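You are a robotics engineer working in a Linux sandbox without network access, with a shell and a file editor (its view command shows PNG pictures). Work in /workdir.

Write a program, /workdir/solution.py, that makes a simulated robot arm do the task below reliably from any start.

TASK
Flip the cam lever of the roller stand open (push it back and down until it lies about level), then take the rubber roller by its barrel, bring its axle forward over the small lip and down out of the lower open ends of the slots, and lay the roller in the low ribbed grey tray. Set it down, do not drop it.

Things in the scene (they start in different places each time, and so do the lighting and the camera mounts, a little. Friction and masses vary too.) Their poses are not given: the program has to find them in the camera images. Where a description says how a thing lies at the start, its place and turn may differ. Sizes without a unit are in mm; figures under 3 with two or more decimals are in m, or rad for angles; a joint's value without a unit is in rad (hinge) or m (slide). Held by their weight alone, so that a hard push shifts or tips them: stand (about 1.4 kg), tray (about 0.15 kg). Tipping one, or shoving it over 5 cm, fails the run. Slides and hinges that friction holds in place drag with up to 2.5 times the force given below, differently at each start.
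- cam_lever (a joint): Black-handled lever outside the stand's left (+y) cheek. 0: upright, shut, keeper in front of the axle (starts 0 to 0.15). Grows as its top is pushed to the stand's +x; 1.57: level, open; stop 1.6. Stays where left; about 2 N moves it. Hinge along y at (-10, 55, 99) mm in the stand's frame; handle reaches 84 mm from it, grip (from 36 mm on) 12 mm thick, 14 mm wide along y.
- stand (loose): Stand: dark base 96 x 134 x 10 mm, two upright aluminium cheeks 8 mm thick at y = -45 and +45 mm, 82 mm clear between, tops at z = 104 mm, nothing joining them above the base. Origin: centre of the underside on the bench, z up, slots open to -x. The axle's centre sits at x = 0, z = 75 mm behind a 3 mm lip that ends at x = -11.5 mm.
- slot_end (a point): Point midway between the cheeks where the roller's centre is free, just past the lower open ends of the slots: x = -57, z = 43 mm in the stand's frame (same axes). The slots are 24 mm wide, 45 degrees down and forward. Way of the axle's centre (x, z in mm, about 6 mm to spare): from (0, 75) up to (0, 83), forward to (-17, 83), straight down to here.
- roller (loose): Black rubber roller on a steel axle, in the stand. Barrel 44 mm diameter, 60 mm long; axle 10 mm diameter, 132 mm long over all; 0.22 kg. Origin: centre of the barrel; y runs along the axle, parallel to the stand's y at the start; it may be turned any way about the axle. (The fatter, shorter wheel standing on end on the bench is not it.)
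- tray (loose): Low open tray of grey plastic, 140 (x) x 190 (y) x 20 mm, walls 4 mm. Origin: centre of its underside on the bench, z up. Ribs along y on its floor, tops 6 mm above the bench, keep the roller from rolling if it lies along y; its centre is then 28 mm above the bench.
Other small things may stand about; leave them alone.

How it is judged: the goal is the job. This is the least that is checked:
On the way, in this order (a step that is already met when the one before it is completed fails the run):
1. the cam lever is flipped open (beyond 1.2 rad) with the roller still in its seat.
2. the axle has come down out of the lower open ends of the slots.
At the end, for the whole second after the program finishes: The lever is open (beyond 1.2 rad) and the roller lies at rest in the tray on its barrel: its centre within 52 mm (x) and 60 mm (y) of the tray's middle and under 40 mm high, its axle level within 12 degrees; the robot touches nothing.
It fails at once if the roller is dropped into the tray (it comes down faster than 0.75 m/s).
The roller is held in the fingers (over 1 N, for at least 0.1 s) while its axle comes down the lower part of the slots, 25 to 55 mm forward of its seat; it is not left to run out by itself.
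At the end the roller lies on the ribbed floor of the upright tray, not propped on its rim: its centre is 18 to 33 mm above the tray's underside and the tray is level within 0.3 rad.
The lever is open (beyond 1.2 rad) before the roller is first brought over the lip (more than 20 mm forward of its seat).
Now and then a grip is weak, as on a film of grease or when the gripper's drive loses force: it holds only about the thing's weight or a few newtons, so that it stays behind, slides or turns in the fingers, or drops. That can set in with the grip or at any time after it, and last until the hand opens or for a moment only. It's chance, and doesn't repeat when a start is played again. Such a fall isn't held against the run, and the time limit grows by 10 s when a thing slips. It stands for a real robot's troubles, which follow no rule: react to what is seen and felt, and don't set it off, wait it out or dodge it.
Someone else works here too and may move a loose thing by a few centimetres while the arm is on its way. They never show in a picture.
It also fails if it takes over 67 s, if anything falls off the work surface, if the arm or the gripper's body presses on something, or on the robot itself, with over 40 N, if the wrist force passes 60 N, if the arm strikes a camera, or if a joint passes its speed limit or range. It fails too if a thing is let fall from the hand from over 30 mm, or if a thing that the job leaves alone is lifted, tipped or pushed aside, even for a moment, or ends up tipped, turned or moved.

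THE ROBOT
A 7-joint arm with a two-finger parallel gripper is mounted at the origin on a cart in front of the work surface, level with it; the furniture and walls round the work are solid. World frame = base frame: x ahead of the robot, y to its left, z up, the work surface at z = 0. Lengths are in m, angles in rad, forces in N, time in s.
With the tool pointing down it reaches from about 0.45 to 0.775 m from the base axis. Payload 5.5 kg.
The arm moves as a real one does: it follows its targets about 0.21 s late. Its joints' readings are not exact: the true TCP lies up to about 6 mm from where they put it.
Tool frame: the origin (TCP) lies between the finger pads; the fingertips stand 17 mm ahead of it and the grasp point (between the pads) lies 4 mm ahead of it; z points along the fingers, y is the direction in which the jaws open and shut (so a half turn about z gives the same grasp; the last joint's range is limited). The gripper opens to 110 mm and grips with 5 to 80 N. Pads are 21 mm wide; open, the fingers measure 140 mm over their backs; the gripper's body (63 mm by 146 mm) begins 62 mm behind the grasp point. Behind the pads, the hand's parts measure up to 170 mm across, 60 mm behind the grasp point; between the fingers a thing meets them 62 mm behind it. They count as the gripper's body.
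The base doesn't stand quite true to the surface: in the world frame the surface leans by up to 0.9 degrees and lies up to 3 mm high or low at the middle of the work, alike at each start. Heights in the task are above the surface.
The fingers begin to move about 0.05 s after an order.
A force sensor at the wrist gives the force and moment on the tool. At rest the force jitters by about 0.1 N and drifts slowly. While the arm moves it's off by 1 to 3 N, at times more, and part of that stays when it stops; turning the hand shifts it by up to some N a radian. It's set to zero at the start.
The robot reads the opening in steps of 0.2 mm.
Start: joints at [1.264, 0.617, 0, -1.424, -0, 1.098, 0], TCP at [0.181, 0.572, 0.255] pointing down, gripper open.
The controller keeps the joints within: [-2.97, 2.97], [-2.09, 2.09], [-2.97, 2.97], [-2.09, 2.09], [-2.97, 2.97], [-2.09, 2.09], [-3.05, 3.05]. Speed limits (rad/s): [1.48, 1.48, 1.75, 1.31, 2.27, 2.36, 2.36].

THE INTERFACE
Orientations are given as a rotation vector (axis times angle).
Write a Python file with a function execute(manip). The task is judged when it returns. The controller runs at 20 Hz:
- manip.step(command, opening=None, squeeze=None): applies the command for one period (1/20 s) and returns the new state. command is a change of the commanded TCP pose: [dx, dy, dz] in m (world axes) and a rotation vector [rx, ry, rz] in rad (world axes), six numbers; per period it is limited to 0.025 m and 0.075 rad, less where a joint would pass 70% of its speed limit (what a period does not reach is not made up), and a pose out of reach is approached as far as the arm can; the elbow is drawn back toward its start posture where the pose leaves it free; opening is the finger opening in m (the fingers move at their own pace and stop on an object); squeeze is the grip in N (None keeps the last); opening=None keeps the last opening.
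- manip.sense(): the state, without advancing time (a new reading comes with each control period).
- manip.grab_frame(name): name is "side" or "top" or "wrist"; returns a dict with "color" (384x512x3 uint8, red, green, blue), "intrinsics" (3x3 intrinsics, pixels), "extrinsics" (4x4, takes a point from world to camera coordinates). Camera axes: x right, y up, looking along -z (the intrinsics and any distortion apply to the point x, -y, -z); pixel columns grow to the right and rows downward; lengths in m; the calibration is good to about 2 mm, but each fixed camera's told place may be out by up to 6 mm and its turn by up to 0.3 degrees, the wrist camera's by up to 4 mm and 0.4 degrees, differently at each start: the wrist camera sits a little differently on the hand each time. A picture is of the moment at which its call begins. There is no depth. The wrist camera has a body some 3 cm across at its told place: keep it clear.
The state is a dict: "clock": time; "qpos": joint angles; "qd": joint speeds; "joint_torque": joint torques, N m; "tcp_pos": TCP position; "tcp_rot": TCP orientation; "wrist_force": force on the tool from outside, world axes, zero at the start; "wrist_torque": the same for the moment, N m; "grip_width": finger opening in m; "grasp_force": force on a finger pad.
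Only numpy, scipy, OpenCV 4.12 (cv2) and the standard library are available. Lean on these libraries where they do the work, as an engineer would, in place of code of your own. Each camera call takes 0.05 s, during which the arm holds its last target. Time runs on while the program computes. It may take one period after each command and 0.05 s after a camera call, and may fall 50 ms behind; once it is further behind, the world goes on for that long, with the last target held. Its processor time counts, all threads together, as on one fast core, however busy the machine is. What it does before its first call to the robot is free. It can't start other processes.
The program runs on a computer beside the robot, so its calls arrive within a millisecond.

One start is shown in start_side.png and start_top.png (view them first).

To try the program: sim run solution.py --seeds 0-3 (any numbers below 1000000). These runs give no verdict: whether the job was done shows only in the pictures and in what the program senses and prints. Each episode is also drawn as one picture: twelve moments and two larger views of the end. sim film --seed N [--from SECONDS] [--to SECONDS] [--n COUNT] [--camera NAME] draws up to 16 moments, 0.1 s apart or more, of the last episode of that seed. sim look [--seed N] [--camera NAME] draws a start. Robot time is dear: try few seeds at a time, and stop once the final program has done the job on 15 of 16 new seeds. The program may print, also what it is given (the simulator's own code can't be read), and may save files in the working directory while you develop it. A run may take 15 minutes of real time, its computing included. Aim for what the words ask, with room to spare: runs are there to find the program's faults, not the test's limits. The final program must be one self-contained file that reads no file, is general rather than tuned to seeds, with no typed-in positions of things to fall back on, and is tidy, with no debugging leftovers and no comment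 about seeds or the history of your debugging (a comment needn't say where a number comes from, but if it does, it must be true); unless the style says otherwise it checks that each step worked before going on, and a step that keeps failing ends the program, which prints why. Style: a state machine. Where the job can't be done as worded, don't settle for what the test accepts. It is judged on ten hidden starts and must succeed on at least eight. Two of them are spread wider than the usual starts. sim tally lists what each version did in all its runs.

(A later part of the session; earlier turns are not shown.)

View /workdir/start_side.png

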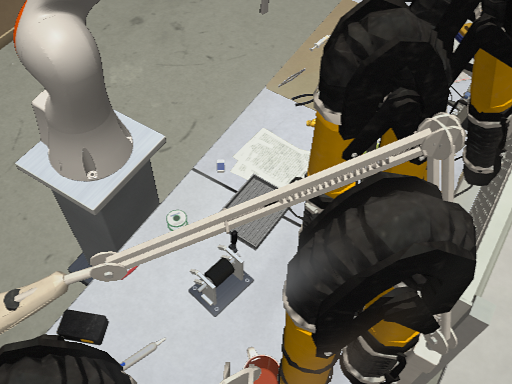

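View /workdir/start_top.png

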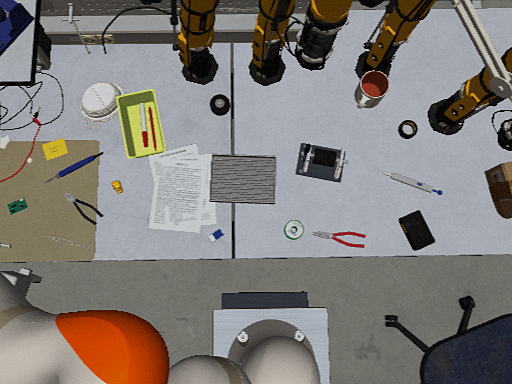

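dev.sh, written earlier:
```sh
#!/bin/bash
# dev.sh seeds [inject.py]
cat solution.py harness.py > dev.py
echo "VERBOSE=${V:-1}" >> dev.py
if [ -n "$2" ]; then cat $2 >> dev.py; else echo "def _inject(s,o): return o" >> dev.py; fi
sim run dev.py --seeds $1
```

```bash
cd /workdir && cat -n solution.py | sed -n 1,480p
```

```bash
cd /workdir && cat -n solution.py | sed -n 481,1000p
```

```bash
cd /workdir && cat harness.py dev.sh t7.py; cat dbg.py
```

```text
     1	"""Open the roller stand's cam lever, take the roller out down the slots and lay it in the tray.
     2	
     3	The top camera finds the stand and the tray roughly; the wrist camera, calibrated on the finger
     4	pads, measures each thing again just before it is touched. The job is the state machine `Job`.
     5	A pose is [x, y, z, roll, pitch, yaw] in m and rad; the shapes of things are written in mm.
     6	"""
     7	import itertools
     8	from collections import Counter, namedtuple
     9	
    10	import cv2
    11	import numpy as np
    12	from scipy.ndimage import map_coordinates
    13	from scipy.spatial.transform import Rotation
    14	
    15	cv2.setNumThreads(1)
    16	MM = 1e-3
    17	
    18	
    19	# ---------------------------------------------------------------------------------- poses
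    20	
    21	def rotation(pose):
    22	    return Rotation.from_euler("xyz", pose[3:])
    23	
    24	
    25	def make_pose(place, turn):
    26	    return np.r_[place, turn.as_euler("xyz")]
    27	
    28	
    29	def matrix(pose):
    30	    return np.vstack([np.c_[rotation(pose).as_matrix(), pose[:3]], [0, 0, 0, 1]])
    31	
    32	
    33	def to_world(pose, points):
    34	    return rotation(pose).apply(points) + pose[:3]
    35	
    36	
    37	def to_local(pose, points):
    38	    return rotation(pose).inv().apply(points - pose[:3])
    39	
    40	
    41	def compose(pose, inner):
    42	    return make_pose(to_world(pose, inner[:3]), rotation(pose) * rotation(inner))
    43	
    44	
    45	def relative(pose, other):
    46	    return make_pose(to_local(pose, other[:3]), rotation(pose).inv() * rotation(other))
    47	
    48	
    49	def upright(pose):
    50	    return np.r_[pose[:3], 0, 0, pose[5]]
    51	
    52	
    53	def shifted(pose, offset):
    54	    """The pose moved by `offset` (mm) along its own axes."""
    55	    return np.r_[to_world(pose, MM * np.array(offset, float)), pose[3:]]
    56	
    57	
    58	def apart(pose, other):
    59	    """Distance in plan."""
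    60	    return np.linalg.norm(pose[:2] - other[:2])
    61	
    62	
    63	def nearest_half_turn(yaw, wanted):
    64	    return wanted + (yaw - wanted + np.pi / 2) % np.pi - np.pi / 2
    65	
    66	
    67	# --------------------------------------------------------------------------------- shapes
    68	# A model is a list of convex parts, each of which hides those after it from a camera above.
    69	# `shade` is +1 for a part darker than its background, -1 for a lighter one, 0 for either.
    70	
    71	Part = namedtuple("Part", "corners shade")
    72	DARK, LIGHT, EITHER, HIDES_ONLY = 1, -1, 0, None
    73	Rectangle = namedtuple("Rectangle", "half_x half_y height ribbed")
    74	
    75	
    76	def box(xs, ys, zs):
    77	    return MM * np.array(list(itertools.product(xs, ys, zs)), float)
    78	
    79	
    80	def prism(outline, ys):
    81	    return MM * np.array([(x, y, z) for x, z in outline for y in ys], float)
    82	
    83	
    84	def cylinder(radius, ys, height=0.0):
    85	    turn = np.linspace(0, 2 * np.pi, 32, endpoint=False)
    86	    return prism(np.c_[radius * np.cos(turn), height + radius * np.sin(turn)], ys)
    87	
    88	
    89	HINGE = np.array([-10.0, 55.0, 99.0])
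    90	CHEEKS = ((41, 49), (-49, -41))
    91	LEVER_TAIL = -42  # where the keeper ends, measured along the handle from the hinge
    92	BARREL_RADIUS = 22
    93	SEAT_HEIGHT = 75
    94	TRAY_REST_HEIGHT = 28
    95	TIP_DEPTH = 13  # of the fingertips below the grasp point
    96	FINGER_THICKNESS = 15
    97	
    98	
    99	def barrel(height=0.0):
   100	    """The barrel with its chamfered ends."""
   101	    return np.vstack([cylinder(BARREL_RADIUS, (-28, 28), height), cylinder(BARREL_RADIUS - 2, (-30, 30), height)])
   102	
   103	
   104	def lever_bar(angle, start):
   105	    """The lever, from `start` mm along its handle to the tip."""
   106	    return Rotation.from_euler("xy", [np.pi / 2, angle]).apply(cylinder(7, (start, 84))) + MM * HINGE
   107	
   108	
   109	def stand_model(lever_angle):
   110	    """The stand with the roller in its seat."""
   111	    guide = [(-24, 100), (-51, 73), (-44, 66), (-22, 90)]
   112	    parts = [Part(lever_bar(lever_angle, LEVER_TAIL), HIDES_ONLY)]
   113	    parts += [Part(prism(guide, ys), HIDES_ONLY) for ys in CHEEKS]
   114	    parts += [Part(box((-22, 30), ys, (104,)), LIGHT) for ys in CHEEKS]
   115	    parts += [Part(barrel(SEAT_HEIGHT), DARK),
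   116	              Part(cylinder(5, (-66, 66), SEAT_HEIGHT), HIDES_ONLY)]
   117	    parts += [Part(box((-46, 30), ys, (10, 104)), HIDES_ONLY) for ys in CHEEKS]
   118	    return parts + [Part(box((-48, 48), (-67, 67), (0, 10)), DARK)]
   119	
   120	
   121	HUB = cylinder(12, (30, 32))
   122	BARREL = [Part(barrel(), DARK)]
   123	ROLLER = [Part(HUB, HIDES_ONLY), Part(cylinder(5, (32, 66)), EITHER), *BARREL,
   124	          Part(cylinder(5, (-66, -30)), EITHER)]
   125	HELD_ROLLER = [Part(cylinder(5, (32, 66)), HIDES_ONLY), Part(HUB, LIGHT), *BARREL]
   126	TRAY_INSIDE = Part(box((-66, 66), (-91, 91), (20,)), DARK)
   127	TRAY_OUTSIDE = Part(box((-70, 70), (-95, 95), (0, 20)), DARK)
   128	TRAY = [TRAY_INSIDE, TRAY_OUTSIDE._replace(shade=EITHER)]
   129	STAND_PLAN = [Rectangle(0.048, 0.067, 0.010, False), Rectangle(0.022, 0.028, 0.078, False)]
   130	TRAY_PLAN = [Rectangle(0.070, 0.095, 0.018, True)]
   131	ROLLER_PLAN = [Rectangle(0.022, 0.028, 0.026, False)]
   132	
   133	# What the hand must stay above, as columns: (x range, y range, top).
   134	STAND_BASE_COLUMNS = [((-48, 48), (-67, 67), 10)]
   135	STAND_COLUMNS = ([((-54, 76), (47, 63), 112), ((-24, 4), (47, 66), 113)]
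   136	                 + [(xs, ys, top) for xs, top in (((-40, 32), 104), ((-52, -40), 88)) for ys in CHEEKS])
   137	TRAY_COLUMNS = ([((-70, 70), (-95, 95), 6)] + [(xs, (-95, 95), 20) for xs in ((-70, -66), (66, 70))]
   138	                + [((-70, 70), ys, 20) for ys in ((-95, -91), (91, 95))])
   139	
   140	# The hand's frame: origin at the grasp point, x along the jaws' travel, z up the fingers,
   141	# the wrist camera on the +y side. A roller that is held squarely has the hand's pose.
   142	HAND_IN_TOOL = make_pose([0, 0, 0.004], Rotation.from_matrix([[0, -1, 0], [-1, 0, 0], [0, 0, -1]]))
   143	
   144	
   145	def pad_model(width):
   146	    half = width / MM / 2
   147	    return [Part(box((side * half, side * (half + 3)), (-10.5, 10.5), (-TIP_DEPTH, TIP_DEPTH)), DARK)
   148	            for side in (1, -1)]
   149	
   150	
   151	def hand_shapes(width):
   152	    half = width / MM / 2
   153	    fingers = [box((side * half, side * (half + FINGER_THICKNESS)), (-11, 11), (-TIP_DEPTH, 62))
   154	               for side in (1, -1)]
   155	    return fingers + [box((-85, 85), (-33, 33), (59, 90))]
   156	
   157	
   158	def hand_underside(width):
   159	    """Points on the fingertips, the fingers' backs and the underside of the gripper's body."""
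   160	    half = width / MM / 2
   161	    back, across = half + FINGER_THICKNESS, np.linspace(-11, 11, 6)
   162	    tip = np.vstack([box(np.linspace(half, back, 5), across, (-TIP_DEPTH,)),
   163	                     box((back,), across, np.arange(-TIP_DEPTH, 60, 6))])
   164	    return np.vstack([tip, tip * [-1, 1, 1], box(np.linspace(-75, 75, 31), np.linspace(-32, 32, 14), (60,))])
   165	
   166	
   167	def clearance(points, columns):
   168	    """Least distance (m) from the points to the columns."""
   169	    gaps = []
   170	    for xs, ys, top in columns:
   171	        low, high = MM * np.array([xs[0], ys[0], -np.inf]), MM * np.array([xs[1], ys[1], top])
   172	        gaps.append(np.linalg.norm(points - points.clip(low, high), axis=1).min())
   173	    return min(gaps)
   174	
   175	
   176	# --------------------------------------------------------------------------------- vision
   177	
   178	Guess = namedtuple("Guess", "pose score")
   179	Fit = namedtuple("Fit", "pose support points")  # `support` is the share of `points` that lie on an edge
   180	NO_FIT = Fit(None, 0.0, 0)
   181	MIN_EDGE = 0.03  # step in log brightness per pixel
   182	MIN_POINTS = 20
   183	UNSEEN_SCORE = 0.25  # for a side of a rectangle that is out of sight
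   184	PRIOR_WEIGHT = 1.5  # pixels that one expected error of the guess counts for
   185	
   186	
   187	class View:
   188	    """One picture with its camera; finds models by the edges in it."""
   189	
   190	    def __init__(self, frame, correction=np.eye(4)):
   191	        grey = cv2.cvtColor(frame["color"], cv2.COLOR_RGB2GRAY).astype(np.float32)
   192	        self.level = np.log(cv2.GaussianBlur(grey, (0, 0), 0.7) + 20)
   193	        self.camera = frame["intrinsics"] @ np.diag([1, -1, -1]) @ frame["extrinsics"][:3] @ correction
   194	        self.hidden = np.zeros(grey.shape, np.uint8)
   195	
   196	    def project(self, points):
   197	        rays = points @ self.camera[:, :3].T + self.camera[:, 3]
   198	        return rays[..., :2] / np.maximum(rays[..., 2:], 1e-3)
   199	
   200	    def sample(self, pixels):
   201	        return map_coordinates(self.level, [pixels[..., 1], pixels[..., 0]], order=1, mode="nearest")
   202	
   203	    def cover(self, mask, points):
   204	        hull = cv2.convexHull(np.rint(self.project(points)).astype(np.int32))
   205	        cv2.fillConvexPoly(mask, hull, 1)
   206	        cv2.polylines(mask, [hull], True, 1, 3)
   207	
   208	    def in_sight(self, pixels, mask):
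   209	        u, v = np.rint(pixels).astype(int).T
   210	        rows, cols = mask.shape
   211	        inside = (u > 2) & (v > 2) & (u < cols - 3) & (v < rows - 3)
   212	        return inside & (mask[v.clip(0, rows - 1), u.clip(0, cols - 1)] == 0)
   213	
   214	    def outline(self, model, pose, spacing=2.5):
   215	        """Visible outline points (model frame), their outward image normals and their shades."""
   216	        mask = self.hidden.copy()
   217	        points, normals, shades = [], [], []
   218	        for part in model:
   219	            world = to_world(pose, part.corners)
   220	            if part.shade is not HIDES_ONLY:
   221	                pixels = self.project(world)
   222	                ring = cv2.convexHull(pixels.astype(np.float32), returnPoints=False).ravel()
   223	                ring = np.append(ring, ring[0])
   224	                sides = np.diff(pixels[ring], axis=0)
   225	                lengths = np.linalg.norm(sides, axis=1)
   226	                ends = np.r_[0, np.cumsum(lengths)]
   227	                along = np.arange(spacing / 2, ends[-1], max(spacing, ends[-1] / 250))
   228	                side = np.searchsorted(ends, along) - 1
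   229	                share = ((along - ends[side]) / lengths[side])[:, None]
   230	                local = part.corners[ring[side]] * (1 - share) + part.corners[ring[side + 1]] * share
   231	                seen = self.in_sight(self.project(to_world(pose, local)), mask)
   232	                points.append(local[seen])
   233	                normals.append((sides[side][:, ::-1] * [1, -1] / lengths[side, None])[seen])
   234	                shades.append(np.full(seen.sum(), part.shade))
   235	            self.cover(mask, world)
   236	        return np.vstack(points), np.vstack(normals), np.concatenate(shades)
   237	
   238	    def edges(self, pixels, normals, shades, reach):
   239	        """Offset (pixels, along the normal) and strength of the best edge near each point."""
   240	        steps = np.arange(-reach - 1, reach + 1.01, 0.25)
   241	        profile = self.sample(pixels[:, None] + steps[:, None] * normals[:, None])
   242	        slope, steps = profile[:, 4:] - profile[:, :-4], steps[2:-2]
   243	        slope = np.where(shades[:, None] == EITHER, np.abs(slope), slope * shades[:, None])
   244	        # The slope of the log peaks on an edge's dark side; the plain slope peaks on the edge.
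   245	        plain = np.exp(profile[:, 2:-2]) * slope
   246	        peak = (plain[:, 1:-1] >= plain[:, :-2]) & (plain[:, 1:-1] >= plain[:, 2:])
   247	        slope, steps = slope[:, 1:-1] * peak, steps[1:-1]
   248	        best = np.argmax(np.minimum(slope, 0.15) * np.exp(-0.5 * (steps / reach) ** 2), axis=1)
   249	        return steps[best], slope[np.arange(len(best)), best]
   250	
   251	    def check(self, model, pose):
   252	        """How much of the model's visible outline lies on an edge."""
   253	        points, normals, shades = self.outline(model, pose)
   254	        if len(points) < MIN_POINTS:
   255	            return NO_FIT
   256	        offset, strength = self.edges(self.project(to_world(pose, points)), normals, shades, 1.5)
   257	        return Fit(pose, np.mean((np.abs(offset) <= 1) & (strength > MIN_EDGE)), len(points))
   258	
   259	    def fit(self, model, guess, spread, reaches=(8, 5, 3, 2)):
   260	        """Refine a pose. `spread` is the expected error of each of its numbers, 0 to hold one."""
   261	        guess, spread = np.array(guess, float), np.array(spread, float)
   262	        free = np.diag(spread)[spread > 0]
   263	        change = np.zeros(len(free))
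   264	        for reach in reaches:
   265	            pose = guess + change @ free
   266	            points, normals, shades = self.outline(model, pose)
   267	            if len(points) < MIN_POINTS:
   268	                return NO_FIT
   269	            pixels = self.project(to_world(pose, points))
   270	            offset, strength = self.edges(pixels, normals, shades, reach)
   271	            found = strength > MIN_EDGE
   272	            nudged = np.array([self.project(to_world(pose + 0.01 * axis, points)) for axis in free])
   273	            slopes = np.sum((nudged - pixels) * normals, axis=2).T[found] / 0.01
   274	            wanted = offset[found] + slopes @ change
   275	            for _ in range(8):  # least squares that plays down stray edges, but never the guess
   276	                weighted = slopes.T / (1 + ((slopes @ change - wanted) / (reach / 4)) ** 2)
   277	                change = np.linalg.solve(weighted @ slopes + PRIOR_WEIGHT ** 2 * np.eye(len(free)), weighted @ wanted)
   278	        return self.check(model, guess + change @ free)
   279	
   280	    def search(self, plan, centre, extent, yaws, keep, cell=0.004):
   281	        """Likeliest level poses, best first, of a thing drawn as rectangles, near `centre`."""
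   282	        half = int((np.linalg.norm(extent) + 0.11) / cell)
   283	        size = 2 * half + 1
   284	        layers = cv2.merge([self.level, np.float32(self.hidden == 0)])
   285	        found = []
   286	        for yaw in yaws:
   287	            axes = cell * Rotation.from_euler("z", yaw).as_matrix()[:2, :2]
   288	            grid = np.c_[axes, centre[:2] - axes @ [half, half]]
   289	            score = np.zeros((size, size), np.float32)
   290	            for rectangle in plan:
   291	                warp = self.camera @ np.vstack([grid, [0, 0, centre[2] + rectangle.height], [0, 0, 1]])
   292	                flat = cv2.warpPerspective(layers, warp, (size, size), flags=cv2.INTER_LINEAR | cv2.WARP_INVERSE_MAP)
   293	                score += rectangle_score(*cv2.split(flat), rectangle, cell) / len(plan)
   294	            rows, cols = np.nonzero((score == cv2.dilate(score, np.ones((7, 7)))) & (score > UNSEEN_SCORE + 0.02))
   295	            places = np.c_[cols, rows] @ axes.T + grid[:, 2]
   296	            near = np.all(np.abs(places - centre[:2]) <= extent, axis=1)
   297	            found += [(value, *place, yaw) for value, place in zip(score[rows, cols][near], places[near])]
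   298	        best = []
   299	        for value, x, y, yaw in sorted(found, reverse=True):
   300	            if all(apart(pose, [x, y]) > 3 * cell or abs(pose[5] - yaw) > 0.19 for pose, _ in best):
   301	                best.append(Guess(np.array([x, y, centre[2], 0, 0, yaw]), value))
   302	                if len(best) == keep:
   303	                    break
   304	        return best
   305	
   306	    def search_near(self, plan, pose):
   307	        """Likely poses of a thing that may have been moved a few centimetres from `pose`."""
   308	        yaws = pose[5] + np.arange(-0.4, 0.41, 0.08)
   309	        return [guess.pose for guess in self.search(plan, pose[:3], (0.09, 0.09), yaws, keep=5)]
   310	
   311	    def lever_angle(self, stand):
   312	        """The angle at which the black handle matches the picture best."""
   313	        def match(angle):
   314	            handle = lever_bar(angle, 36)
   315	            inside = np.linspace(handle[::2].mean(axis=0), handle[1::2].mean(axis=0), 12)[1:-1]
   316	            darkness = -self.sample(self.project(to_world(stand, inside))).mean()
   317	            return darkness + self.check([Part(handle, DARK)], stand).support
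   318	        return max(np.arange(0, 1.61, 0.04), key=match)
   319	
   320	
   321	def rectangle_score(flat, seen, rectangle, cell):
   322	    """How well a rectangle centred on each pixel of a plan view matches the edges there."""
   323	    seen = cv2.erode(np.float32(seen > 0.99), np.ones((3, 3)))
   324	    slopes = [cv2.Sobel(flat, cv2.CV_32F, *order, scale=1 / 8) for order in ((1, 0), (0, 1))]
   325	    length = cv2.magnitude(*slopes) + 0.04
   326	    across, along = (seen * slope / length for slope in slopes)
   327	    wide, long = (int(round(side / cell)) for side in (rectangle.half_x, rectangle.half_y))
   328	    rims = []
   329	    for slope, window, shift, axis in ((across, (1, 2 * long - 1), wide, 1), (along, (2 * wide - 1, 1), long, 0)):
   330	        total, share = cv2.blur(np.abs(slope) if rectangle.ribbed else slope, window), cv2.blur(seen, window)
   331	        for side in (1, -1):
   332	            outward = total if rectangle.ribbed else side * total
   333	            rims.append(np.roll((outward + 0.05 * UNSEEN_SCORE) / (share + 0.05), -side * shift, axis))
   334	    score = (np.mean(rims, axis=0) + np.min(rims, axis=0)) / 2
   335	    if rectangle.ribbed:
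   336	        score += 0.5 * cv2.blur(np.abs(across) - np.abs(along), (2 * wide - 5, 2 * long - 5))
   337	    return score
   338	
   339	
   340	def best_fit(fits):
   341	    """The fit with the most outline points on an edge, less those that are not."""
   342	    return max(fits, key=lambda fit: fit.points * (2 * fit.support - 1), default=NO_FIT)
   343	
   344	
   345	# ---------------------------------------------------------------------------------- robot
   346	
   347	PERIOD = 0.05
   348	FAST, BRISK, CARRY, NEAR, SLOW, TOUCH = 0.30, 0.22, 0.15, 0.08, 0.038, 0.006  # speeds, m/s
   349	TURN_RADIUS = 0.25  # m of path that one radian of turn counts for
   350	RAMP_TIME = 0.3
   351	SQUEEZE, WEAK_SQUEEZE = 40, 20
   352	WIDE_OPEN, GRASP_OPEN, RELEASE_OPEN = 0.110, 0.070, 0.058
   353	HELD_WIDTH = (0.039, 0.048)
   354	
   355	
   356	class Setback(Exception):
   357	    """A step did not work out."""
   358	
   359	
   360	class Blocked(Setback):
   361	    """The hand met more force than the move allows."""
   362	
   363	
   364	class Lost(Setback):
   365	    """The roller is no longer between the fingers."""
   366	
   367	
   368	class Robot:
   369	    """Guarded moves of the hand's frame, the fingers and the cameras."""
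   370	
   371	    def __init__(self, manip):
   372	        self.manip = manip
   373	        self.state = manip.sense()
   374	        self.target = self.pose
   375	        self.holding = False
   376	        self.camera_error = np.eye(4)
   377	
   378	    @property
   379	    def pose(self):
   380	        tool = make_pose(self.state["tcp_pos"], Rotation.from_rotvec(self.state["tcp_rot"]))
   381	        return compose(tool, HAND_IN_TOOL)
   382	
   383	    @property
   384	    def force(self):
   385	        return np.array(self.state["wrist_force"])
   386	
   387	    @property
   388	    def width(self):
   389	        return self.state["grip_width"]
   390	
   391	    @property
   392	    def grips_firmly(self):
   393	        return self.holding and self.state["grasp_force"] > WEAK_SQUEEZE
   394	
   395	    def step(self, target=None, **fingers):
   396	        target = self.target if target is None else target
   397	        old, new = (to_world(pose, [0, 0, HAND_IN_TOOL[2]]) for pose in (self.target, target))
   398	        turn = (rotation(target) * rotation(self.target).inv()).as_rotvec()
   399	        self.state = self.manip.step(np.r_[new - old, turn], **fingers)
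   400	        self.target = target
   401	
   402	    def wait(self, seconds):
   403	        for _ in range(round(seconds / PERIOD)):
   404	            self.step()
   405	
   406	    def halt(self, lift=0.0):
   407	        """Take the target back to where the hand is, since the arm follows it late."""
   408	        here = self.pose + [0, 0, lift, 0, 0, 0]
   409	        count = int(np.abs((here - self.target) / ([0.01] * 3 + [0.03] * 3)).max()) + 1
   410	        for target in np.linspace(self.target, here, count + 1)[1:]:
   411	            self.step(target)
   412	        self.wait(0.3)
   413	
   414	    def move(self, waypoints, speed, max_force=12.0):
   415	        """Pass through the waypoints and come to rest; raises Blocked or Lost on the way."""
   416	        max_force = max(max_force, np.linalg.norm(self.force) + 4)
   417	
   418	        def guarded_step(target=None):
   419	            self.step(target)
   420	            if self.holding and self.width < HELD_WIDTH[0]:
   421	                self.halt()
   422	                raise Lost("the fingers have closed on nothing")
   423	            load = np.linalg.norm(self.force)
   424	            if load > max_force:
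   425	                self.halt()
   426	                raise Blocked(f"the hand met {load:.0f} N")
   427	
   428	        for _ in range(3):
   429	            for target in trajectory(np.vstack([self.target, waypoints]), speed):
   430	                guarded_step(target)
   431	            for _ in range(16):
   432	                guarded_step()
   433	                miss = np.abs((self.pose - self.target) * ([1] * 3 + [TURN_RADIUS] * 3)).max()
   434	                if miss < 0.0003:
   435	                    break
   436	            if miss < 0.002:
   437	                return
   438	            # The controller drops what a joint's speed limit cuts off: go on from the true place.
   439	            waypoints, self.target = self.target, self.pose
   440	        raise Blocked("the pose is out of reach")
   441	
   442	    def set_fingers(self, opening, wait=0.0):
   443	        self.holding = False
   444	        self.step(opening=opening)
   445	        self.wait(wait)
   446	
   447	    def ease_fingers(self, opening):
   448	        for width in np.linspace(self.width, opening, 9)[1:]:
   449	            self.step(opening=width)
   450	
   451	    def grip(self):
   452	        """Close gently on the barrel and tell whether the grip feels right."""
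   453	        self.step(squeeze=SQUEEZE)
   454	        self.ease_fingers(HELD_WIDTH[0])
   455	        self.step(opening=0.0)
   456	        self.wait(0.3)
   457	        self.holding = HELD_WIDTH[0] < self.width < HELD_WIDTH[1]
   458	        return self.grips_firmly
   459	
   460	    def release(self):
   461	        self.holding = False
   462	        self.ease_fingers(RELEASE_OPEN)
   463	        self.wait(0.2)
   464	
   465	    def touch_down(self, depth):
   466	        """Sink slowly by up to `depth` (m) and tell whether something took the load."""
   467	        self.wait(0.1)
   468	        rest_force = self.force[2]
   469	        for _ in range(int(depth / (TOUCH * PERIOD))):
   470	            self.step(self.target - [0, 0, TOUCH * PERIOD, 0, 0, 0])
   471	            if self.force[2] - rest_force > 1.3:
   472	                self.halt(lift=0.0003)
   473	                return True
   474	        self.wait(0.3)
   475	        return self.force[2] - rest_force > 1.0
   476	
   477	    def top_view(self):
   478	        return View(self.manip.grab_frame("top"))
   479	
   480	    def wrist_view(self):
```

```text
   481	        """A calibrated wrist picture with the hand masked out."""
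   482	        self.state = self.manip.sense()
   483	        hand = matrix(self.pose)
   484	        view = View(self.manip.grab_frame("wrist"), hand @ self.camera_error @ np.linalg.inv(hand))
   485	        for shape in hand_shapes(self.width):
   486	            view.cover(view.hidden, to_world(self.pose, shape))
   487	        return view
   488	
   489	    def calibrate_wrist_camera(self):
   490	        """Measure the camera's mounting error from where it sees the open finger pads."""
   491	        self.state = self.manip.sense()
   492	        view = View(self.manip.grab_frame("wrist"), matrix(self.pose))
   493	        fit = view.fit(pad_model(self.width), np.zeros(6), [0.004] * 3 + [0, 0, 0.005], (14, 9, 5, 3, 2))
   494	        if fit.support < 0.6 or np.linalg.norm(fit.pose[:3]) > 0.009:
   495	            raise Setback("the wrist camera does not see the finger pads")
   496	        self.camera_error = matrix(fit.pose)
   497	
   498	
   499	def trajectory(poses, speed):
   500	    """Poses one period apart along a polyline, with a ramp in speed at each end."""
   501	    legs = np.diff(poses, axis=0)
   502	    lengths = np.maximum(np.linalg.norm(legs[:, :3], axis=1), TURN_RADIUS * np.linalg.norm(legs[:, 3:], axis=1))
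   503	    ends = np.r_[0, np.cumsum(lengths + 1e-9)]
   504	    rates = np.convolve(np.ones(int(ends[-1] / (speed * PERIOD)) + 1), np.ones(round(RAMP_TIME / PERIOD)))
   505	    along = ends[-1] * np.cumsum(rates) / rates.sum()
   506	    return np.column_stack([np.interp(along, ends, column) for column in poses.T])
   507	
   508	
   509	# ------------------------------------------------------------------------------------ job
   510	
   511	WORK_CENTRE, WORK_EXTENT = np.array([0.58, 0.0, 0.0]), (0.27, 0.48)  # covers the arm's reach
   512	STAND_SPREAD = [0.01, 0.01, 0.005, 0.01, 0.01, 0.1]
   513	TRAY_SPREAD = [0.01, 0.01, 0.002, 0, 0, 0.1]
   514	FLAT_SPREAD = [0.01, 0.01, 0, 0, 0, 0.1]
   515	TOP_REACHES = (3, 2.5, 2, 1.5)
   516	MIN_SUPPORT = 0.55
   517	MOVED = 0.007  # m between two measurements
   518	MIN_WEIGHT = 1.0  # N that the lifted roller must add at the wrist
   519	MAX_SETBACKS = 4  # of any one state
   520	
   521	# The wrist's zone. Machines hang over the back of the bench from x = 0.73 m and a lamp over its
   522	# right end; near the base the elbow runs into its limit.
   523	WRIST_LENGTH = 0.271  # from the grasp point to the wrist's centre
   524	WRIST_MAX_X, WRIST_MIN_RADIUS, MAX_LEAN = 0.62, 0.43, 0.4
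   525	LEANS = np.arange(-0.36, 0.37, 0.06)
   526	
   527	# Places of the hand, mm, in the frame of the thing it works on.
   528	STAND_LOOKOUT = (-20, 20, 230)
   529	ABOVE_LEVER = 215
   530	ABOVE_SEAT = 128
   531	CARRY_HEIGHT = 140  # clears the stand
   532	ROLLER_LOOKOUT = 180
   533	TRAY_GROOVES = (-7, 7, -21, 21)  # x of the grooves between the middle ribs
   534	LEAST_ROOM, ENOUGH_ROOM = 2, 12
   535	# The way of the roller's centre in the stand's frame, mm.
   536	SEAT, LIFTED, OVER_LIP, SLOT_END = (0, 0, SEAT_HEIGHT), (0, 0, 83), (-17, 0, 83), (-57, 0, 43)
   537	CLEAR_OF_SLOTS = (-68, 0, 47)
   538	DOWN_TO_BENCH = [(-65, 0, 35), (-73, 0, 33)]
   539	# Lever angles, rad: what each of the two strokes aims at, and what it must have reached.
   540	CRACK_TO, CRACKED, FLIP_TO, LEVER_OPEN = 0.5, 0.35, 1.5, 1.35
   541	RUN_UP = 0.25  # a stroke starts this far short of the handle
   542	WEDGE = 0.48
   543	MAX_SHOVE = 0.033  # m by which the stand may have slid before a further stroke
   544	
   545	
   546	def wrist_room(hand):
   547	    """How far (m) the wrist could still move out of its zone; the machines leave more room on the left."""
   548	    x, y, _ = to_world(hand, [0, 0, WRIST_LENGTH])
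   549	    return min(np.interp(y, (-0.02, 0.08), (WRIST_MAX_X, 0.69)) - x, np.hypot(x, y) - WRIST_MIN_RADIUS) + 0.015
   550	
   551	
   552	def leaned(pose):
   553	    """The hand at `pose`, leaning about the axle's direction as far as the wrist needs to stay in its zone."""
   554	    x, y, yaw = pose[0], pose[1], pose[5]
   555	    back = max(x - WRIST_MAX_X, 0) / max(np.cos(yaw), 0.3)
   556	    out = max(WRIST_MIN_RADIUS - np.hypot(x, y), 0) / max(np.cos(yaw - np.arctan2(y, x)), 0.3)
   557	    return np.r_[pose[:3], 0, np.clip((out - back) / WRIST_LENGTH, -MAX_LEAN, MAX_LEAN), yaw]
   558	
   559	
   560	def aloft(pose):
   561	    """The pose nearest to `pose` in which the raised hand clears what hangs over the bench."""
   562	    x = min(pose[0], np.interp(pose[2], (0.07, 0.19), (0.74, WRIST_MAX_X)))
   563	    y = max(pose[1], np.interp(pose[2], (0.14, 0.22), (-0.36, -0.25)))
   564	    return leaned(np.r_[x, y, pose[2:]])
   565	
   566	
   567	def reachable_yaw(pose):
   568	    """Of the two hand yaws that fit a thing, the one that keeps the last joint within its range."""
   569	    return nearest_half_turn(pose[5], np.arctan2(pose[1], pose[0]) - 0.3)
   570	
   571	
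   572	def lever_stroke(stand, first, last, wedge):
   573	    """Poses of the open hand whose far finger pushes the lever from angle `first` to `last`.
   574	
   575	    A level push can slide the stand before the lever gives. So the finger slides down the handle
   576	    as it pushes, and leans over its tip by `wedge` (rad) as far as the wrist has room: most of
   577	    the force then goes downwards and pins the stand.
   578	    """
   579	    outer_edge, inner_edge = (MM * np.array([WIDE_OPEN / MM / 2 + depth, 0, -TIP_DEPTH])
   580	                              for depth in (FINGER_THICKNESS, 0))
   581	
   582	    def hand_at(angle, lean):
   583	        handle, turn = Rotation.from_euler("y", angle), Rotation.from_euler("yz", [lean, stand[5]])
   584	        slid, overhang = min(5 + 15 * (angle - first), 20), max(lean - angle, 0)
   585	        tip = HINGE + handle.apply([-6 - slid * np.sin(overhang), 3, 84 - slid * np.cos(overhang)])
   586	        normal = rotation(stand).apply(handle.apply([-1, 0, 0]))
   587	        inner_dip = max(turn.apply(outer_edge - inner_edge) @ normal, 0)
   588	        return make_pose(shifted(stand, tip)[:3] - turn.apply(outer_edge) + inner_dip * normal, turn)
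   589	
   590	    leans = sorted(np.arange(-MAX_LEAN, WEDGE + 0.01, 0.02), key=lambda lean: abs(lean - wedge))
   591	    poses = []
   592	    for angle in np.linspace(first, last, 12):
   593	        hand = next((hand for hand in (hand_at(angle, lean) for lean in leans) if wrist_room(hand) > 0.006), None)
   594	        if hand is None:
   595	            raise Setback("the lever is out of reach")
   596	        poses.append(hand)
   597	    return poses
   598	
   599	
   600	class Job:
   601	    """Each state is a method that returns the next state (None at the end) or raises a Setback."""
   602	
   603	    def __init__(self, manip):
   604	        self.robot = Robot(manip)
   605	        self.park = self.robot.pose
   606	        self.first_top_view = self.stand = self.tray = self.roller = None
   607	        self.lever = 0.0
   608	        self.shoved = 0.0  # how far the lever strokes have moved the stand
   609	        self.held = np.zeros(6)  # the roller's pose in the hand
   610	        self.unloaded = self.weight = 0.0  # upward wrist force without the roller, and its weight
   611	        self.after_setback = {
   612	            self.survey: self.survey,
   613	            self.view_stand: self.resurvey,
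   614	            self.resurvey: self.resurvey,
   615	            self.crack_lever: self.view_stand,
   616	            self.flip_lever: self.view_stand,
   617	            self.grasp_in_seat: self.let_go_in_seat,
   618	            self.lift_from_seat: self.let_go_in_seat,
   619	            self.let_go_in_seat: self.view_stand,
   620	            self.descend_slots: self.ease_in_slots,
   621	            self.ease_in_slots: self.guide_to_bench,
   622	            self.leave_slots: self.guide_to_bench,
   623	            self.guide_to_bench: self.let_go,
   624	            self.carry: self.check_hand,
   625	            self.lay_in_tray: self.check_hand,
   626	            self.check_hand: self.let_go,
   627	            self.put_down: self.let_go,
   628	            self.let_go: self.find_roller,
   629	            self.find_roller: self.search_bench,
   630	            self.search_bench: self.search_bench,
   631	            self.pick_up: self.put_down,
   632	        }
   633	
   634	    def run(self):
   635	        state, setbacks = self.survey, Counter()
   636	        while state:
   637	            print(f"{self.robot.state['clock']:5.1f} s  {state.__name__}")
   638	            try:
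   639	                state = state()
   640	            except Setback as setback:
   641	                print(f"         did not work: {setback}")
   642	                setbacks[state] += 1
   643	                if setbacks[state] >= MAX_SETBACKS:
   644	                    print(f"Giving up: {state.__name__} keeps failing ({setback}).")
   645	                    return
   646	                state = self.after_setback[state]
   647	        print("Done: the lever is open and the roller lies in the tray.")
   648	
   649	    # ---- measurements
   650	
   651	    def spot_stand(self, view):
   652	        model = stand_model(self.lever)
   653	        guesses = view.search(STAND_PLAN, WORK_CENTRE, WORK_EXTENT, np.arange(-1.2, 1.21, 0.1), keep=16)
   654	        fit = best_fit(view.fit(model, guess.pose, FLAT_SPREAD, TOP_REACHES) for guess in guesses)
   655	        if fit.support < MIN_SUPPORT:
   656	            raise Setback("the top camera does not show the stand")
   657	        self.stand = fit.pose
   658	
   659	    def spot_tray(self, view):
   660	        guesses = view.search(TRAY_PLAN, WORK_CENTRE, WORK_EXTENT, np.arange(-1.52, 1.6, 0.08), keep=1)
   661	        if not guesses or guesses[0].score < MIN_SUPPORT:
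   662	            raise Setback("the top camera does not show the tray")
   663	        self.tray = view.fit([TRAY_OUTSIDE], guesses[0].pose, FLAT_SPREAD, TOP_REACHES).pose
   664	
   665	    def find_stand(self, view):
   666	        """The stand's pose in a wrist picture; it is looked for all round if it is not where it was."""
   667	        model = stand_model(self.lever)
   668	        fit = view.fit(model, upright(self.stand), STAND_SPREAD)
   669	        if fit.support < 0.75:
   670	            guesses = view.search_near(STAND_PLAN, self.stand)
   671	            fit = best_fit([fit] + [view.fit(model, guess, STAND_SPREAD) for guess in guesses])
   672	        if fit.support < MIN_SUPPORT:
   673	            raise Setback("the wrist camera does not show the stand")
   674	        return fit.pose
   675	
   676	    def find_tray(self, view, roller):
   677	        """The tray's pose in a wrist picture. Either edge of its rim may be the plainer one."""
   678	        for part in ROLLER:
   679	            view.cover(view.hidden, to_world(roller, part.corners))
   680	        last = np.r_[self.tray[:2], self.stand[2], 0, 0, self.tray[5]]
   681	        rough = [view.fit([part], guess, TRAY_SPREAD)
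   682	                 for guess in [last] + view.search_near(TRAY_PLAN, last) for part in (TRAY_INSIDE, TRAY_OUTSIDE)]
   683	        fit = best_fit(view.fit(TRAY, each.pose, TRAY_SPREAD, (3, 2)) for each in rough if each.support > 0.7)
   684	        if fit.pose is None:
   685	            raise Setback("the wrist camera does not show the tray")
   686	        return fit.pose
   687	
   688	    def measure_hold(self, view):
   689	        """Update the roller's pose in the hand; returns how far (mm) it has sagged or tilted."""
   690	        hand, spread = self.robot.pose, [0.001, 0.004, 0.008, 0.1, 0, 0]
   691	        fit = view.fit(HELD_ROLLER, compose(hand, self.held), spread, (5, 3, 2))
   692	        if fit.support < 0.75:
   693	            guesses = [self.held + [0, 0, -sag, tilt, 0, 0] for sag in (0, 0.01) for tilt in (-0.3, 0, 0.3)]
   694	            fit = best_fit([fit] + [view.fit(HELD_ROLLER, compose(hand, guess), spread) for guess in guesses])
   695	        if fit.support < 0.4:
   696	            raise Lost("the roller is not seen in the hand")
   697	        last, self.held = self.held, relative(hand, fit.pose) * [1, 1, 1, 1, 0, 1]
   698	        return max(last[2] - self.held[2], 0.03 * abs(self.held[3] - last[3])) / MM
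   699	
   700	    def fit_between_cheeks(self, guesses, spread):
   701	        """The gripped roller's pose in the hand, from the little of it that the stand leaves in sight."""
   702	        view, hand = self.robot.wrist_view(), self.robot.pose
   703	        for shape in (box((-54, 76), (47, 64), (92, 106)), box((-30, 32), CHEEKS[0], (92, 104))):
   704	            view.cover(view.hidden, to_world(self.stand, shape))
   705	        fit = best_fit(view.fit(ROLLER, compose(hand, guess), spread, (5, 3, 2)) for guess in guesses)
   706	        return relative(hand, fit.pose) if fit.support > MIN_SUPPORT else guesses[0]
   707	
   708	    def loose_roller(self, view, guesses, reaches):
   709	        """The best fit of a roller lying on the bench or in the tray."""
   710	        fits, spread = [], [0.01, 0.01, 0.003, 0.02, 0, 0.2]
   711	        for guess in guesses:
   712	            x, y, _ = np.abs(to_local(self.tray, guess.pose[:3]))
   713	            over_tray = x < 0.07 and y < 0.095
   714	            pose = guess.pose.copy()
   715	            pose[2] = self.tray[2] + MM * TRAY_REST_HEIGHT if over_tray else self.stand[2] + MM * BARREL_RADIUS
   716	            pose[5] = reachable_yaw(pose)
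   717	            rough = view.fit(BARREL, pose, spread, reaches)
   718	            if rough.support > 0:
   719	                fits.append(view.fit(ROLLER, np.r_[rough.pose[:2], pose[2:5], rough.pose[5]], spread, reaches[1:]))
   720	        fit = best_fit(fits)
   721	        if fit.support < MIN_SUPPORT:
   722	            raise Setback("the roller is not in sight")
   723	        return fit.pose
   724	
   725	    def lies_in_tray(self):
   726	        x, y, _ = to_local(self.tray, self.roller[:3]) / MM
   727	        skew = nearest_half_turn(self.roller[5] - self.tray[5], 0)
   728	        return abs(x) < 42 and abs(y) < 24 and abs(skew) < 0.3
   729	
   730	    # ---- poses of the hand
   731	
   732	    def hand_for(self, roller):
   733	        """The hand's pose that holds the roller level at the pose `roller`, whose pitch is the hand's lean."""
   734	        turn = rotation(roller) * Rotation.from_euler("x", np.clip(-self.held[3], -0.4, 0.4))
   735	        return make_pose(roller[:3] - turn.apply(self.held[:3]), turn)
   736	
   737	    def along_slots(self, point):
   738	        """The hand's pose that puts a roller gripped in its seat at `point` of the stand."""
   739	        return shifted(leaned(shifted(self.stand, point)), (0, 0, -self.grasp_depth()))
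   740	
   741	    def grasp_depth(self):
   742	        """How far (mm) below the barrel's centre to grip: less, if a leaning finger must clear the tray's ribs."""
   743	        return np.interp(abs(leaned(self.tray)[4]), (0.05, 0.35), (2, -6))
   744	
   745	    def above_tray(self):
   746	        """The hand's pose that carries the roller above the tray's middle."""
   747	        return self.hand_for(aloft(np.r_[self.tray[:2], self.tray[2] + MM * CARRY_HEIGHT, 0, 0, reachable_yaw(self.tray)]))
   748	
   749	    def roomiest(self, options, where):
   750	        """Of (hand pose, cost) pairs, the pose that keeps the opened hand and the wrist clear at least cost."""
   751	        underside, stand, tray = hand_underside(RELEASE_OPEN), upright(self.stand), upright(self.tray)
   752	        best, best_value = None, -np.inf
   753	        for hand, cost in sorted(options, key=lambda option: option[1]):
   754	            if ENOUGH_ROOM - cost <= best_value:
   755	                break
   756	            points = to_world(hand, underside)
   757	            near_tips = min(points[:, 2].min() - stand[2], clearance(to_local(tray, points), TRAY_COLUMNS),
   758	                            clearance(to_local(stand, points), STAND_BASE_COLUMNS))
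   759	            # Gaps at the fingertips are known better than those at the body, and matter less.
   760	            room = min(2 * near_tips, clearance(to_local(stand, points), STAND_COLUMNS), wrist_room(hand)) / MM
   761	            if min(room, ENOUGH_ROOM) - cost > best_value and room > LEAST_ROOM:
   762	                best, best_value = hand, min(room, ENOUGH_ROOM) - cost
   763	        if best is None:
   764	            raise Setback(f"there is no room for the hand {where}")
   765	        return best
   766	
   767	    def laying_pose(self):
   768	        """The hand's pose with the roller at rest in a groove of the tray, as near its middle as there is room."""
   769	        options = []
   770	        for groove, shift, lean in itertools.product(TRAY_GROOVES, (0, -8, 8, -15, 15), LEANS):
   771	            roller = shifted(upright(self.tray), (groove, shift, TRAY_REST_HEIGHT))
   772	            roller[4:] = lean, reachable_yaw(roller)
   773	            options.append((self.hand_for(roller), 0.08 * (abs(groove) + abs(shift)) + 5 * abs(lean)))
   774	        return self.roomiest(options, "in the tray")
   775	
   776	    def loose_grasp(self):
   777	        """A grasp of the loose roller, as square to it as there is room."""
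   778	        options = [(shifted(upright(self.roller) + [0, 0, 0, 0, lean, 0], (0, shift, lift)),
   779	                    0.1 * abs(shift) + 0.3 * lift + 5 * abs(lean))
   780	                   for shift, lift, lean in itertools.product((0, -6, 6, -14, 14), (0, 4, 8), LEANS)]
   781	        return self.roomiest(options, "beside the roller")
   782	
   783	    def rise(self, height, speed=CARRY):
   784	        """Back off along the fingers and go up to `height` mm above the bench, if the hand is lower."""
   785	        pose, top = self.robot.target, self.stand[2] + MM * height
   786	        if pose[2] < top - 0.005:
   787	            first = shifted(pose, (0, 0, min(15, (top - pose[2]) / MM)))
   788	            second = first + [0, 0, min(0.04, (top - first[2]) / 2), 0, 0, 0]
   789	            self.robot.move([first, second, aloft(np.r_[first[:2], top, first[3:]])], speed)
   790	
   791	    def travel(self, goal):
   792	        """Move the raised hand to `goal`, in a bow round the base if the way leads close by it."""
   793	        middle = (self.robot.target + goal) / 2
   794	        if apart(goal, middle) > 0.15:
   795	            middle[:2] *= max(1, 0.5 / np.hypot(*middle[:2]))
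   796	        self.robot.move([middle, goal], FAST)
   797	
   798	    def go_to_park(self):
   799	        self.rise(ABOVE_LEVER, FAST)
   800	        self.travel(self.park)
   801	
   802	    # ---- states: the lever
   803	
   804	    def survey(self):
   805	        self.robot.calibrate_wrist_camera()
   806	        self.first_top_view = self.robot.top_view()
   807	        self.spot_stand(self.first_top_view)
   808	        self.spot_tray(self.first_top_view)
   809	        return self.view_stand
   810	
   811	    def resurvey(self):
   812	        self.go_to_park()
   813	        self.spot_stand(self.robot.top_view())
   814	        return self.view_stand
   815	
   816	    def view_stand(self):
   817	        self.look_at_stand()
   818	        return self.next_for_lever()
   819	
   820	    def crack_lever(self):
   821	        """The first stroke. It is brisk if the wedge is poor or has failed, so that the stand's inertia helps."""
   822	        if self.shoved > MAX_SHOVE:
   823	            raise Setback("another stroke could shove the stand too far")
   824	        stroke = lever_stroke(self.stand, self.lever - RUN_UP, CRACK_TO, WEDGE)
   825	        pinned = stroke[4][4] > 0.7 * WEDGE and self.shoved < MOVED
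   826	        self.push_lever(stroke, SLOW if pinned else BRISK, max_force=30, expected=CRACK_TO)
   827	        if self.lever < CRACKED:
   828	            raise Setback("the lever has not given")
   829	        return self.next_for_lever()
   830	
   831	    def flip_lever(self):
   832	        self.push_lever(lever_stroke(self.stand, self.lever - RUN_UP, FLIP_TO, 0), SLOW, max_force=12, expected=FLIP_TO)
   833	        if self.lever < LEVER_OPEN:
   834	            raise Setback("the lever is not open")
   835	        return self.grasp_in_seat
   836	
   837	    def next_for_lever(self):
   838	        if self.lever < CRACKED:
   839	            return self.crack_lever
   840	        return self.flip_lever if self.lever < LEVER_OPEN else self.grasp_in_seat
   841	
   842	    def look_at_stand(self):
   843	        """Measure the stand and its lever from above."""
   844	        self.rise(ABOVE_LEVER, FAST)
   845	        self.robot.set_fingers(WIDE_OPEN)
   846	        for _ in range(3):
   847	            self.travel(aloft(shifted(self.stand, STAND_LOOKOUT)))
   848	            view = self.robot.wrist_view()
   849	            last, self.stand = self.stand, self.find_stand(view)
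   850	            if apart(last, self.stand) < 0.02:
   851	                self.lever = view.lever_angle(self.stand)
   852	                return
   853	        raise Setback("the stand does not keep still")
   854	
   855	    def push_lever(self, stroke, speed, max_force, expected):
   856	        """Check that the stand is still in its place, run the stroke and look at what it did."""
   857	        before = self.stand
   858	        self.robot.move(leaned(np.r_[stroke[0][:2], self.robot.target[2], stroke[0][3:]]), BRISK)
   859	        seen = self.find_stand(self.robot.wrist_view())
   860	        if apart(seen, before) > MOVED:
   861	            self.stand = seen
   862	            raise Setback("the stand has been moved")
   863	        self.robot.move(stroke[0], CARRY)
   864	        try:
   865	            self.robot.move(stroke, speed, max_force)
   866	            self.lever = expected
   867	        finally:
   868	            self.robot.move(shifted(upright(self.robot.target), (-12, 0, 40)) + [0, 0, 0, 0, self.robot.target[4], 0],
   869	                            BRISK)
   870	        self.look_at_stand()
   871	        self.shoved += apart(before, self.stand)
   872	
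   873	    # ---- states: out of the stand
   874	
   875	    def grasp_in_seat(self):
   876	        self.robot.set_fingers(GRASP_OPEN)
   877	        self.robot.move(aloft(shifted(self.stand, (0, 0, ABOVE_SEAT))), CARRY)
   878	        view = self.robot.wrist_view()
   879	        last, self.stand = self.stand, self.find_stand(view)
   880	        if apart(last, self.stand) > MOVED:
   881	            raise Setback("the stand has been moved")
   882	        self.lever = view.lever_angle(self.stand)
   883	        if self.lever < LEVER_OPEN:
   884	            return self.view_stand
   885	        self.robot.move([shifted(self.along_slots(SEAT), (0, 0, 40)), self.along_slots(SEAT)], NEAR)
   886	        if not self.robot.grip():
   887	            raise Setback("the grip is weak or has missed")
   888	        return self.lift_from_seat
   889	
   890	    def lift_from_seat(self):
   891	        expected = np.array([0, 0, MM * self.grasp_depth(), 0, 0, 0])
   892	        self.held = self.fit_between_cheeks([expected], [0.001, 0.004, 0, 0, 0, 0])
   893	        self.unloaded = self.robot.force[2]
   894	        self.robot.move(self.along_slots(LIFTED), SLOW)
   895	        self.weight = self.unloaded - self.robot.force[2]
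   896	        now = self.fit_between_cheeks([self.held, self.held - [0, 0, 0.008, 0, 0, 0]], [0, 0, 0.008, 0, 0, 0])
   897	        if self.weight < MIN_WEIGHT or self.held[2] - now[2] > 0.004 or not self.robot.grips_firmly:
   898	            raise Setback("the roller has stayed behind or the grip has gone weak")
   899	        return self.descend_slots
   900	
   901	    def let_go_in_seat(self):
   902	        if self.robot.holding:
   903	            self.robot.touch_down(self.robot.target[2] - self.along_slots(SEAT)[2])
   904	        self.robot.release()
   905	        self.rise(ABOVE_SEAT)
   906	        return self.grasp_in_seat
   907	
   908	    def descend_slots(self):
   909	        forward = to_local(self.stand, self.robot.target[:3])[0] / MM
   910	        way = [OVER_LIP, SLOT_END] if forward > OVER_LIP[0] else [SLOT_END]
   911	        self.robot.move([self.along_slots(point) for point in way], SLOW)
   912	        if self.robot.grips_firmly and self.unloaded - self.robot.force[2] > 0.6 * self.weight:
   913	            return self.leave_slots
   914	        print("         the grip has gone weak")
   915	        return self.guide_to_bench
   916	
   917	    def leave_slots(self):
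   918	        self.robot.move(self.along_slots(CLEAR_OF_SLOTS), SLOW)
   919	        if self.measure_hold(self.robot.wrist_view()) > 5:
   920	            raise Setback("the roller has slid in the fingers")
   921	        return self.carry
   922	
   923	    def guide_to_bench(self):
   924	        """Keep a poorly held roller between the fingers until it is on the bench, clear of the stand."""
   925	        if self.robot.width > HELD_WIDTH[0]:
   926	            self.robot.move([self.along_slots(point) for point in DOWN_TO_BENCH], SLOW / 2)
   927	        return self.put_down
   928	
   929	    def ease_in_slots(self):
   930	        """Let a jammed roller settle on the slots between the loosened fingers, and grip it again."""
   931	        if self.robot.width < HELD_WIDTH[0]:
   932	            return self.let_go
   933	        self.robot.set_fingers(HELD_WIDTH[1], wait=0.4)
   934	        if not self.robot.grip():
   935	            raise Setback("the roller cannot be gripped again")
   936	        return self.descend_slots
   937	
   938	    # ---- states: into the tray
   939	
   940	    def carry(self):
   941	        self.rise(CARRY_HEIGHT, NEAR)
   942	        goal = self.above_tray()
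   943	        way = [goal]
   944	        here, there = (to_local(upright(self.stand), pose[:3]) / MM for pose in (self.robot.target, goal))
   945	        if here[0] < 0 and abs(here[1]) < 130:  # round the stand, not over it
   946	            way.insert(0, aloft(shifted(upright(self.stand), (here[0], np.clip(there[1], -130, 130), here[2]))))
   947	        self.robot.move(way, CARRY)
   948	        return self.lay_in_tray
   949	
   950	    def lay_in_tray(self):
   951	        for _ in range(4):
   952	            view = self.robot.wrist_view()
   953	            self.measure_hold(view)
   954	            self.tray = self.find_tray(view, compose(self.robot.pose, self.held))
   955	            rest = self.laying_pose()
   956	            ready = rest + [0, 0, 0.045, 0, 0, 0]
   957	            if np.linalg.norm(ready[:3] - self.robot.target[:3]) < 0.02:
   958	                break
   959	            self.robot.move(ready, CARRY)
   960	        else:
   961	            raise Setback("the tray does not keep still")
   962	        self.robot.move([rest + [0, 0, gap, 0, 0, 0] for gap in (0.035, 0.006)], NEAR)
   963	        if not self.robot.touch_down(0.013):
   964	            raise Setback("the tray's floor was not felt")
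   965	        return self.let_go
   966	
   967	    def check_hand(self):
   968	        if self.robot.width < HELD_WIDTH[0]:
   969	            return self.let_go
   970	        self.measure_hold(self.robot.wrist_view())
   971	        return self.carry
   972	
   973	    # ---- states: the loose roller
   974	
   975	    def put_down(self):
   976	        if self.robot.holding:
   977	            self.robot.touch_down(self.robot.target[2] - self.stand[2] - 0.025)
   978	        return self.let_go
   979	
   980	    def let_go(self):
   981	        self.roller = upright(self.robot.pose)
   982	        self.robot.release()
   983	        return self.find_roller
   984	
   985	    def find_roller(self):
   986	        """Look down on the roller until it lies still. Ends the job if it lies well in the tray."""
   987	        self.rise(ROLLER_LOOKOUT)
   988	        self.robot.set_fingers(WIDE_OPEN)
   989	        for _ in range(8):
   990	            last = self.roller
   991	            lookout = aloft(np.r_[last[:2], self.stand[2] + MM * ROLLER_LOOKOUT, last[3:]])
   992	            if apart(lookout, self.robot.target) > 0.04:
   993	                self.travel(lookout)
   994	            self.robot.wait(0.3)
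   995	            view = self.robot.wrist_view()
   996	            guesses = view.search(ROLLER_PLAN, np.r_[last[:2], self.stand[2]], (0.16, 0.16),
   997	                                  np.arange(-1.5, 1.6, 0.15), keep=8)
   998	            self.roller = self.loose_roller(view, guesses, (8, 5, 3, 2))
   999	            if apart(self.roller, last) < 0.002 and last[2] < self.stand[2] + 0.05:
  1000	                break
```

```text

# ---- development harness
import pickle as _pk, os as _os
np.set_printoptions(precision=4,suppress=True,linewidth=170)
_REC={'steps':[],'frames':[],'fits':[],'marks':[]}
class _Proxy:
    def __init__(s,m): s.m=m; s.force_open=0
    def sense(s): return s.m.sense()
    def step(s,c,opening=None,squeeze=None):
        if opening is not None: s.last=opening
        opening=_inject(s,opening)
        r=s.m.step(c,opening=opening,squeeze=squeeze); _REC['steps'].append((r,np.array(c),opening)); return r
    def grab_frame(s,n):
        st=s.m.sense(); f=s.m.grab_frame(n); _REC['frames'].append((n,f,st,_JOB[0].robot.camera_error.copy() if _JOB else None)); return f
_JOB=[]
_fit=View.fit
def _fit2(self,model,guess,spread,*a):
    r=_fit(self,model,guess,spread,*a); _REC['fits'].append((len(_REC['frames'])-1,[tuple(p) for p in model],tuple(r),self.camera,self.hidden.copy())); return r
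View.fit=_fit2
def _wrap(name,show):
    f=getattr(Job,name)
    def g(self,*a,**k):
        n=len(_REC['fits'])
        try: r=f(self,*a,**k)
        finally: sup=[round(float(x[2][1]),2) for x in _REC['fits'][n:]]; sup=sorted(sup)[::-1][:3]; 
        if VERBOSE: print('           .',name,'f%d'%(len(_REC['frames'])-1),show(self,r),sup,'F',self.robot.force.round(1),'w %.1f'%(self.robot.width*1e3),'g %.0f'%self.robot.state['grasp_force'])
        return r
    setattr(Job,name,g)
_wrap('find_stand',lambda s,r:r);_wrap('find_tray',lambda s,r:r); _wrap('measure_hold',lambda s,r:(round(float(r),1),(s.held*1e3).round(1).tolist()))
_wrap('fit_between_cheeks',lambda s,r:(r*1e3).round(1).tolist());_wrap('loose_roller',lambda s,r:r);_wrap('loose_grasp',lambda s,r:relative(s.roller,r))
_wrap('laying_pose',lambda s,r:relative(s.tray,r))
_la=View.lever_angle
def _la2(self,st):
    r=_la(self,st)
    if VERBOSE: print('           . lever',round(r,2))
    return r
View.lever_angle=_la2
def execute(manip):
    j=Job(_Proxy(manip)); _JOB.append(j)
    try: j.run()
    finally:
        print('cam',(j.robot.camera_error[:3,3]*1e3).round(1),'lever',j.lever,'final',None if j.roller is None else relative(j.tray,j.roller))
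        k=0
        while _os.path.exists(f'd/r{k}.pkl'): k+=1
        print('rec',k); _pk.dump(_REC,open(f'd/r{k}.pkl','wb'))
#!/bin/bash
# dev.sh seeds [inject.py]
cat solution.py harness.py > dev.py
echo "VERBOSE=${V:-1}" >> dev.py
if [ -n "$2" ]; then cat $2 >> dev.py; else echo "def _inject(s,o): return o" >> dev.py; fi
sim run dev.py --seeds $1
from dbg import *
import time
class J(Job):
    def __init__(s): pass
_f=View.fit;L=[]
def f(*a):
    r=_f(*a);L.append(round(r.support,2));return r
View.fit=f
for k,idx in ((2,(9,10,12)),(3,(9,10,11)),(4,(9,10,11)),(5,(10,11,12)),(6,(9,10,14))):
  R=load(k)
  for i in idx:
    v=view_of(R,i);j=J();fits=[f for f in R['fits'] if f[0]==i]
    j.tray=max([f[2] for f in fits if len(f[1][0][0])==8],key=lambda r:r[1])[0]+[.02,-.01,0,0,0,.05];j.stand=np.array([0,0,-.001])
    rol=max([f[2] for f in fits if len(f[1])>2],key=lambda r:r[1])[0]
    L.clear();t=time.time();print(k,i,j.find_tray(v,rol),L,round(time.time()-t,2))
from solution import *
import pickle,sys
np.set_printoptions(precision=4,suppress=True,linewidth=170)
def load(k): return pickle.load(open(f'd/r{k}.pkl','rb'))
def handpose(s): return compose(make_pose(s['tcp_pos'],Rotation.from_rotvec(s['tcp_rot'])),HAND_IN_TOOL)
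def view_of(R,i):
    n,f,s,ce=R['frames'][i]
    if n=='top': v=View(f)
    else:
        hp=handpose(s);H=matrix(hp);v=View(f,H@ce@np.linalg.inv(H))
        for sh in hand_shapes(s['grip_width']): v.cover(v.hidden,to_world(hp,sh))
    v.raw=f['color'];return v
def draw(v,items,z=2):
    im=cv2.resize((255*(v.raw[...,::-1]/220.).clip(0,1)**.7).astype('uint8'),None,fx=z,fy=z,interpolation=cv2.INTER_CUBIC)
    for model,pose in items:
        if pose is None: continue
        model=[Part(*p) for p in model]
        p,n,s=v.outline(model,pose)
        if len(p)==0: continue
        px=v.project(to_world(pose,p));o,st=v.edges(px,n,s,1.5)
        for q,a,b in zip(px,o,st): cv2.circle(im,tuple(((q+.5)*z).astype(int)),0 if z<2 else 1,(0,255,0) if abs(a)<=1 and b>.03 else (0,0,255),-1)
    return im
def sheet(ims,n,name='m.png'):
    ims=list(ims)+[np.zeros_like(ims[0])]*(-len(ims)%n)
    cv2.imwrite(name,np.vstack([np.hstack(ims[i:i+n]) for i in range(0,len(ims),n)]))
def show(k,i,z=2):
    R=load(k);v=view_of(R,i);best={}
    for j,m,r,cam,hid in R['fits']:
        key=(len(m),len(m[0][0]))
        if j==i and r[1]>=best.get(key,(0,0,-1))[2]: best[key]=(m,r[0],r[1],cam)
    for b in best.values(): v.camera=b[3]
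    im=draw(v,[b[:2] for b in best.values()],z);cv2.putText(im,f'{k}:{i}',(5,20),0,.7,(0,255,255),2);return im
def steps(k,a,b):
    for s,c,o in load(k)['steps']:
        if a<=s['clock']<=b: print('%.2f'%s['clock'],(handpose(s)[:3]*1e3).round(1),(c[:3]*1e3).round(1),s['wrist_force'].round(1),s['wrist_torque'].round(2),'%.1f %.1f'%(s['grip_width']*1e3,s['grasp_force']))
if __name__=='__main__':
    it=[tuple(map(int,a.split(':'))) for a in sys.argv[1:]]
    sheet([show(k,i,2 if len(it)<=6 else 1) for k,i in it],2 if len(it)<=6 else 4)
```

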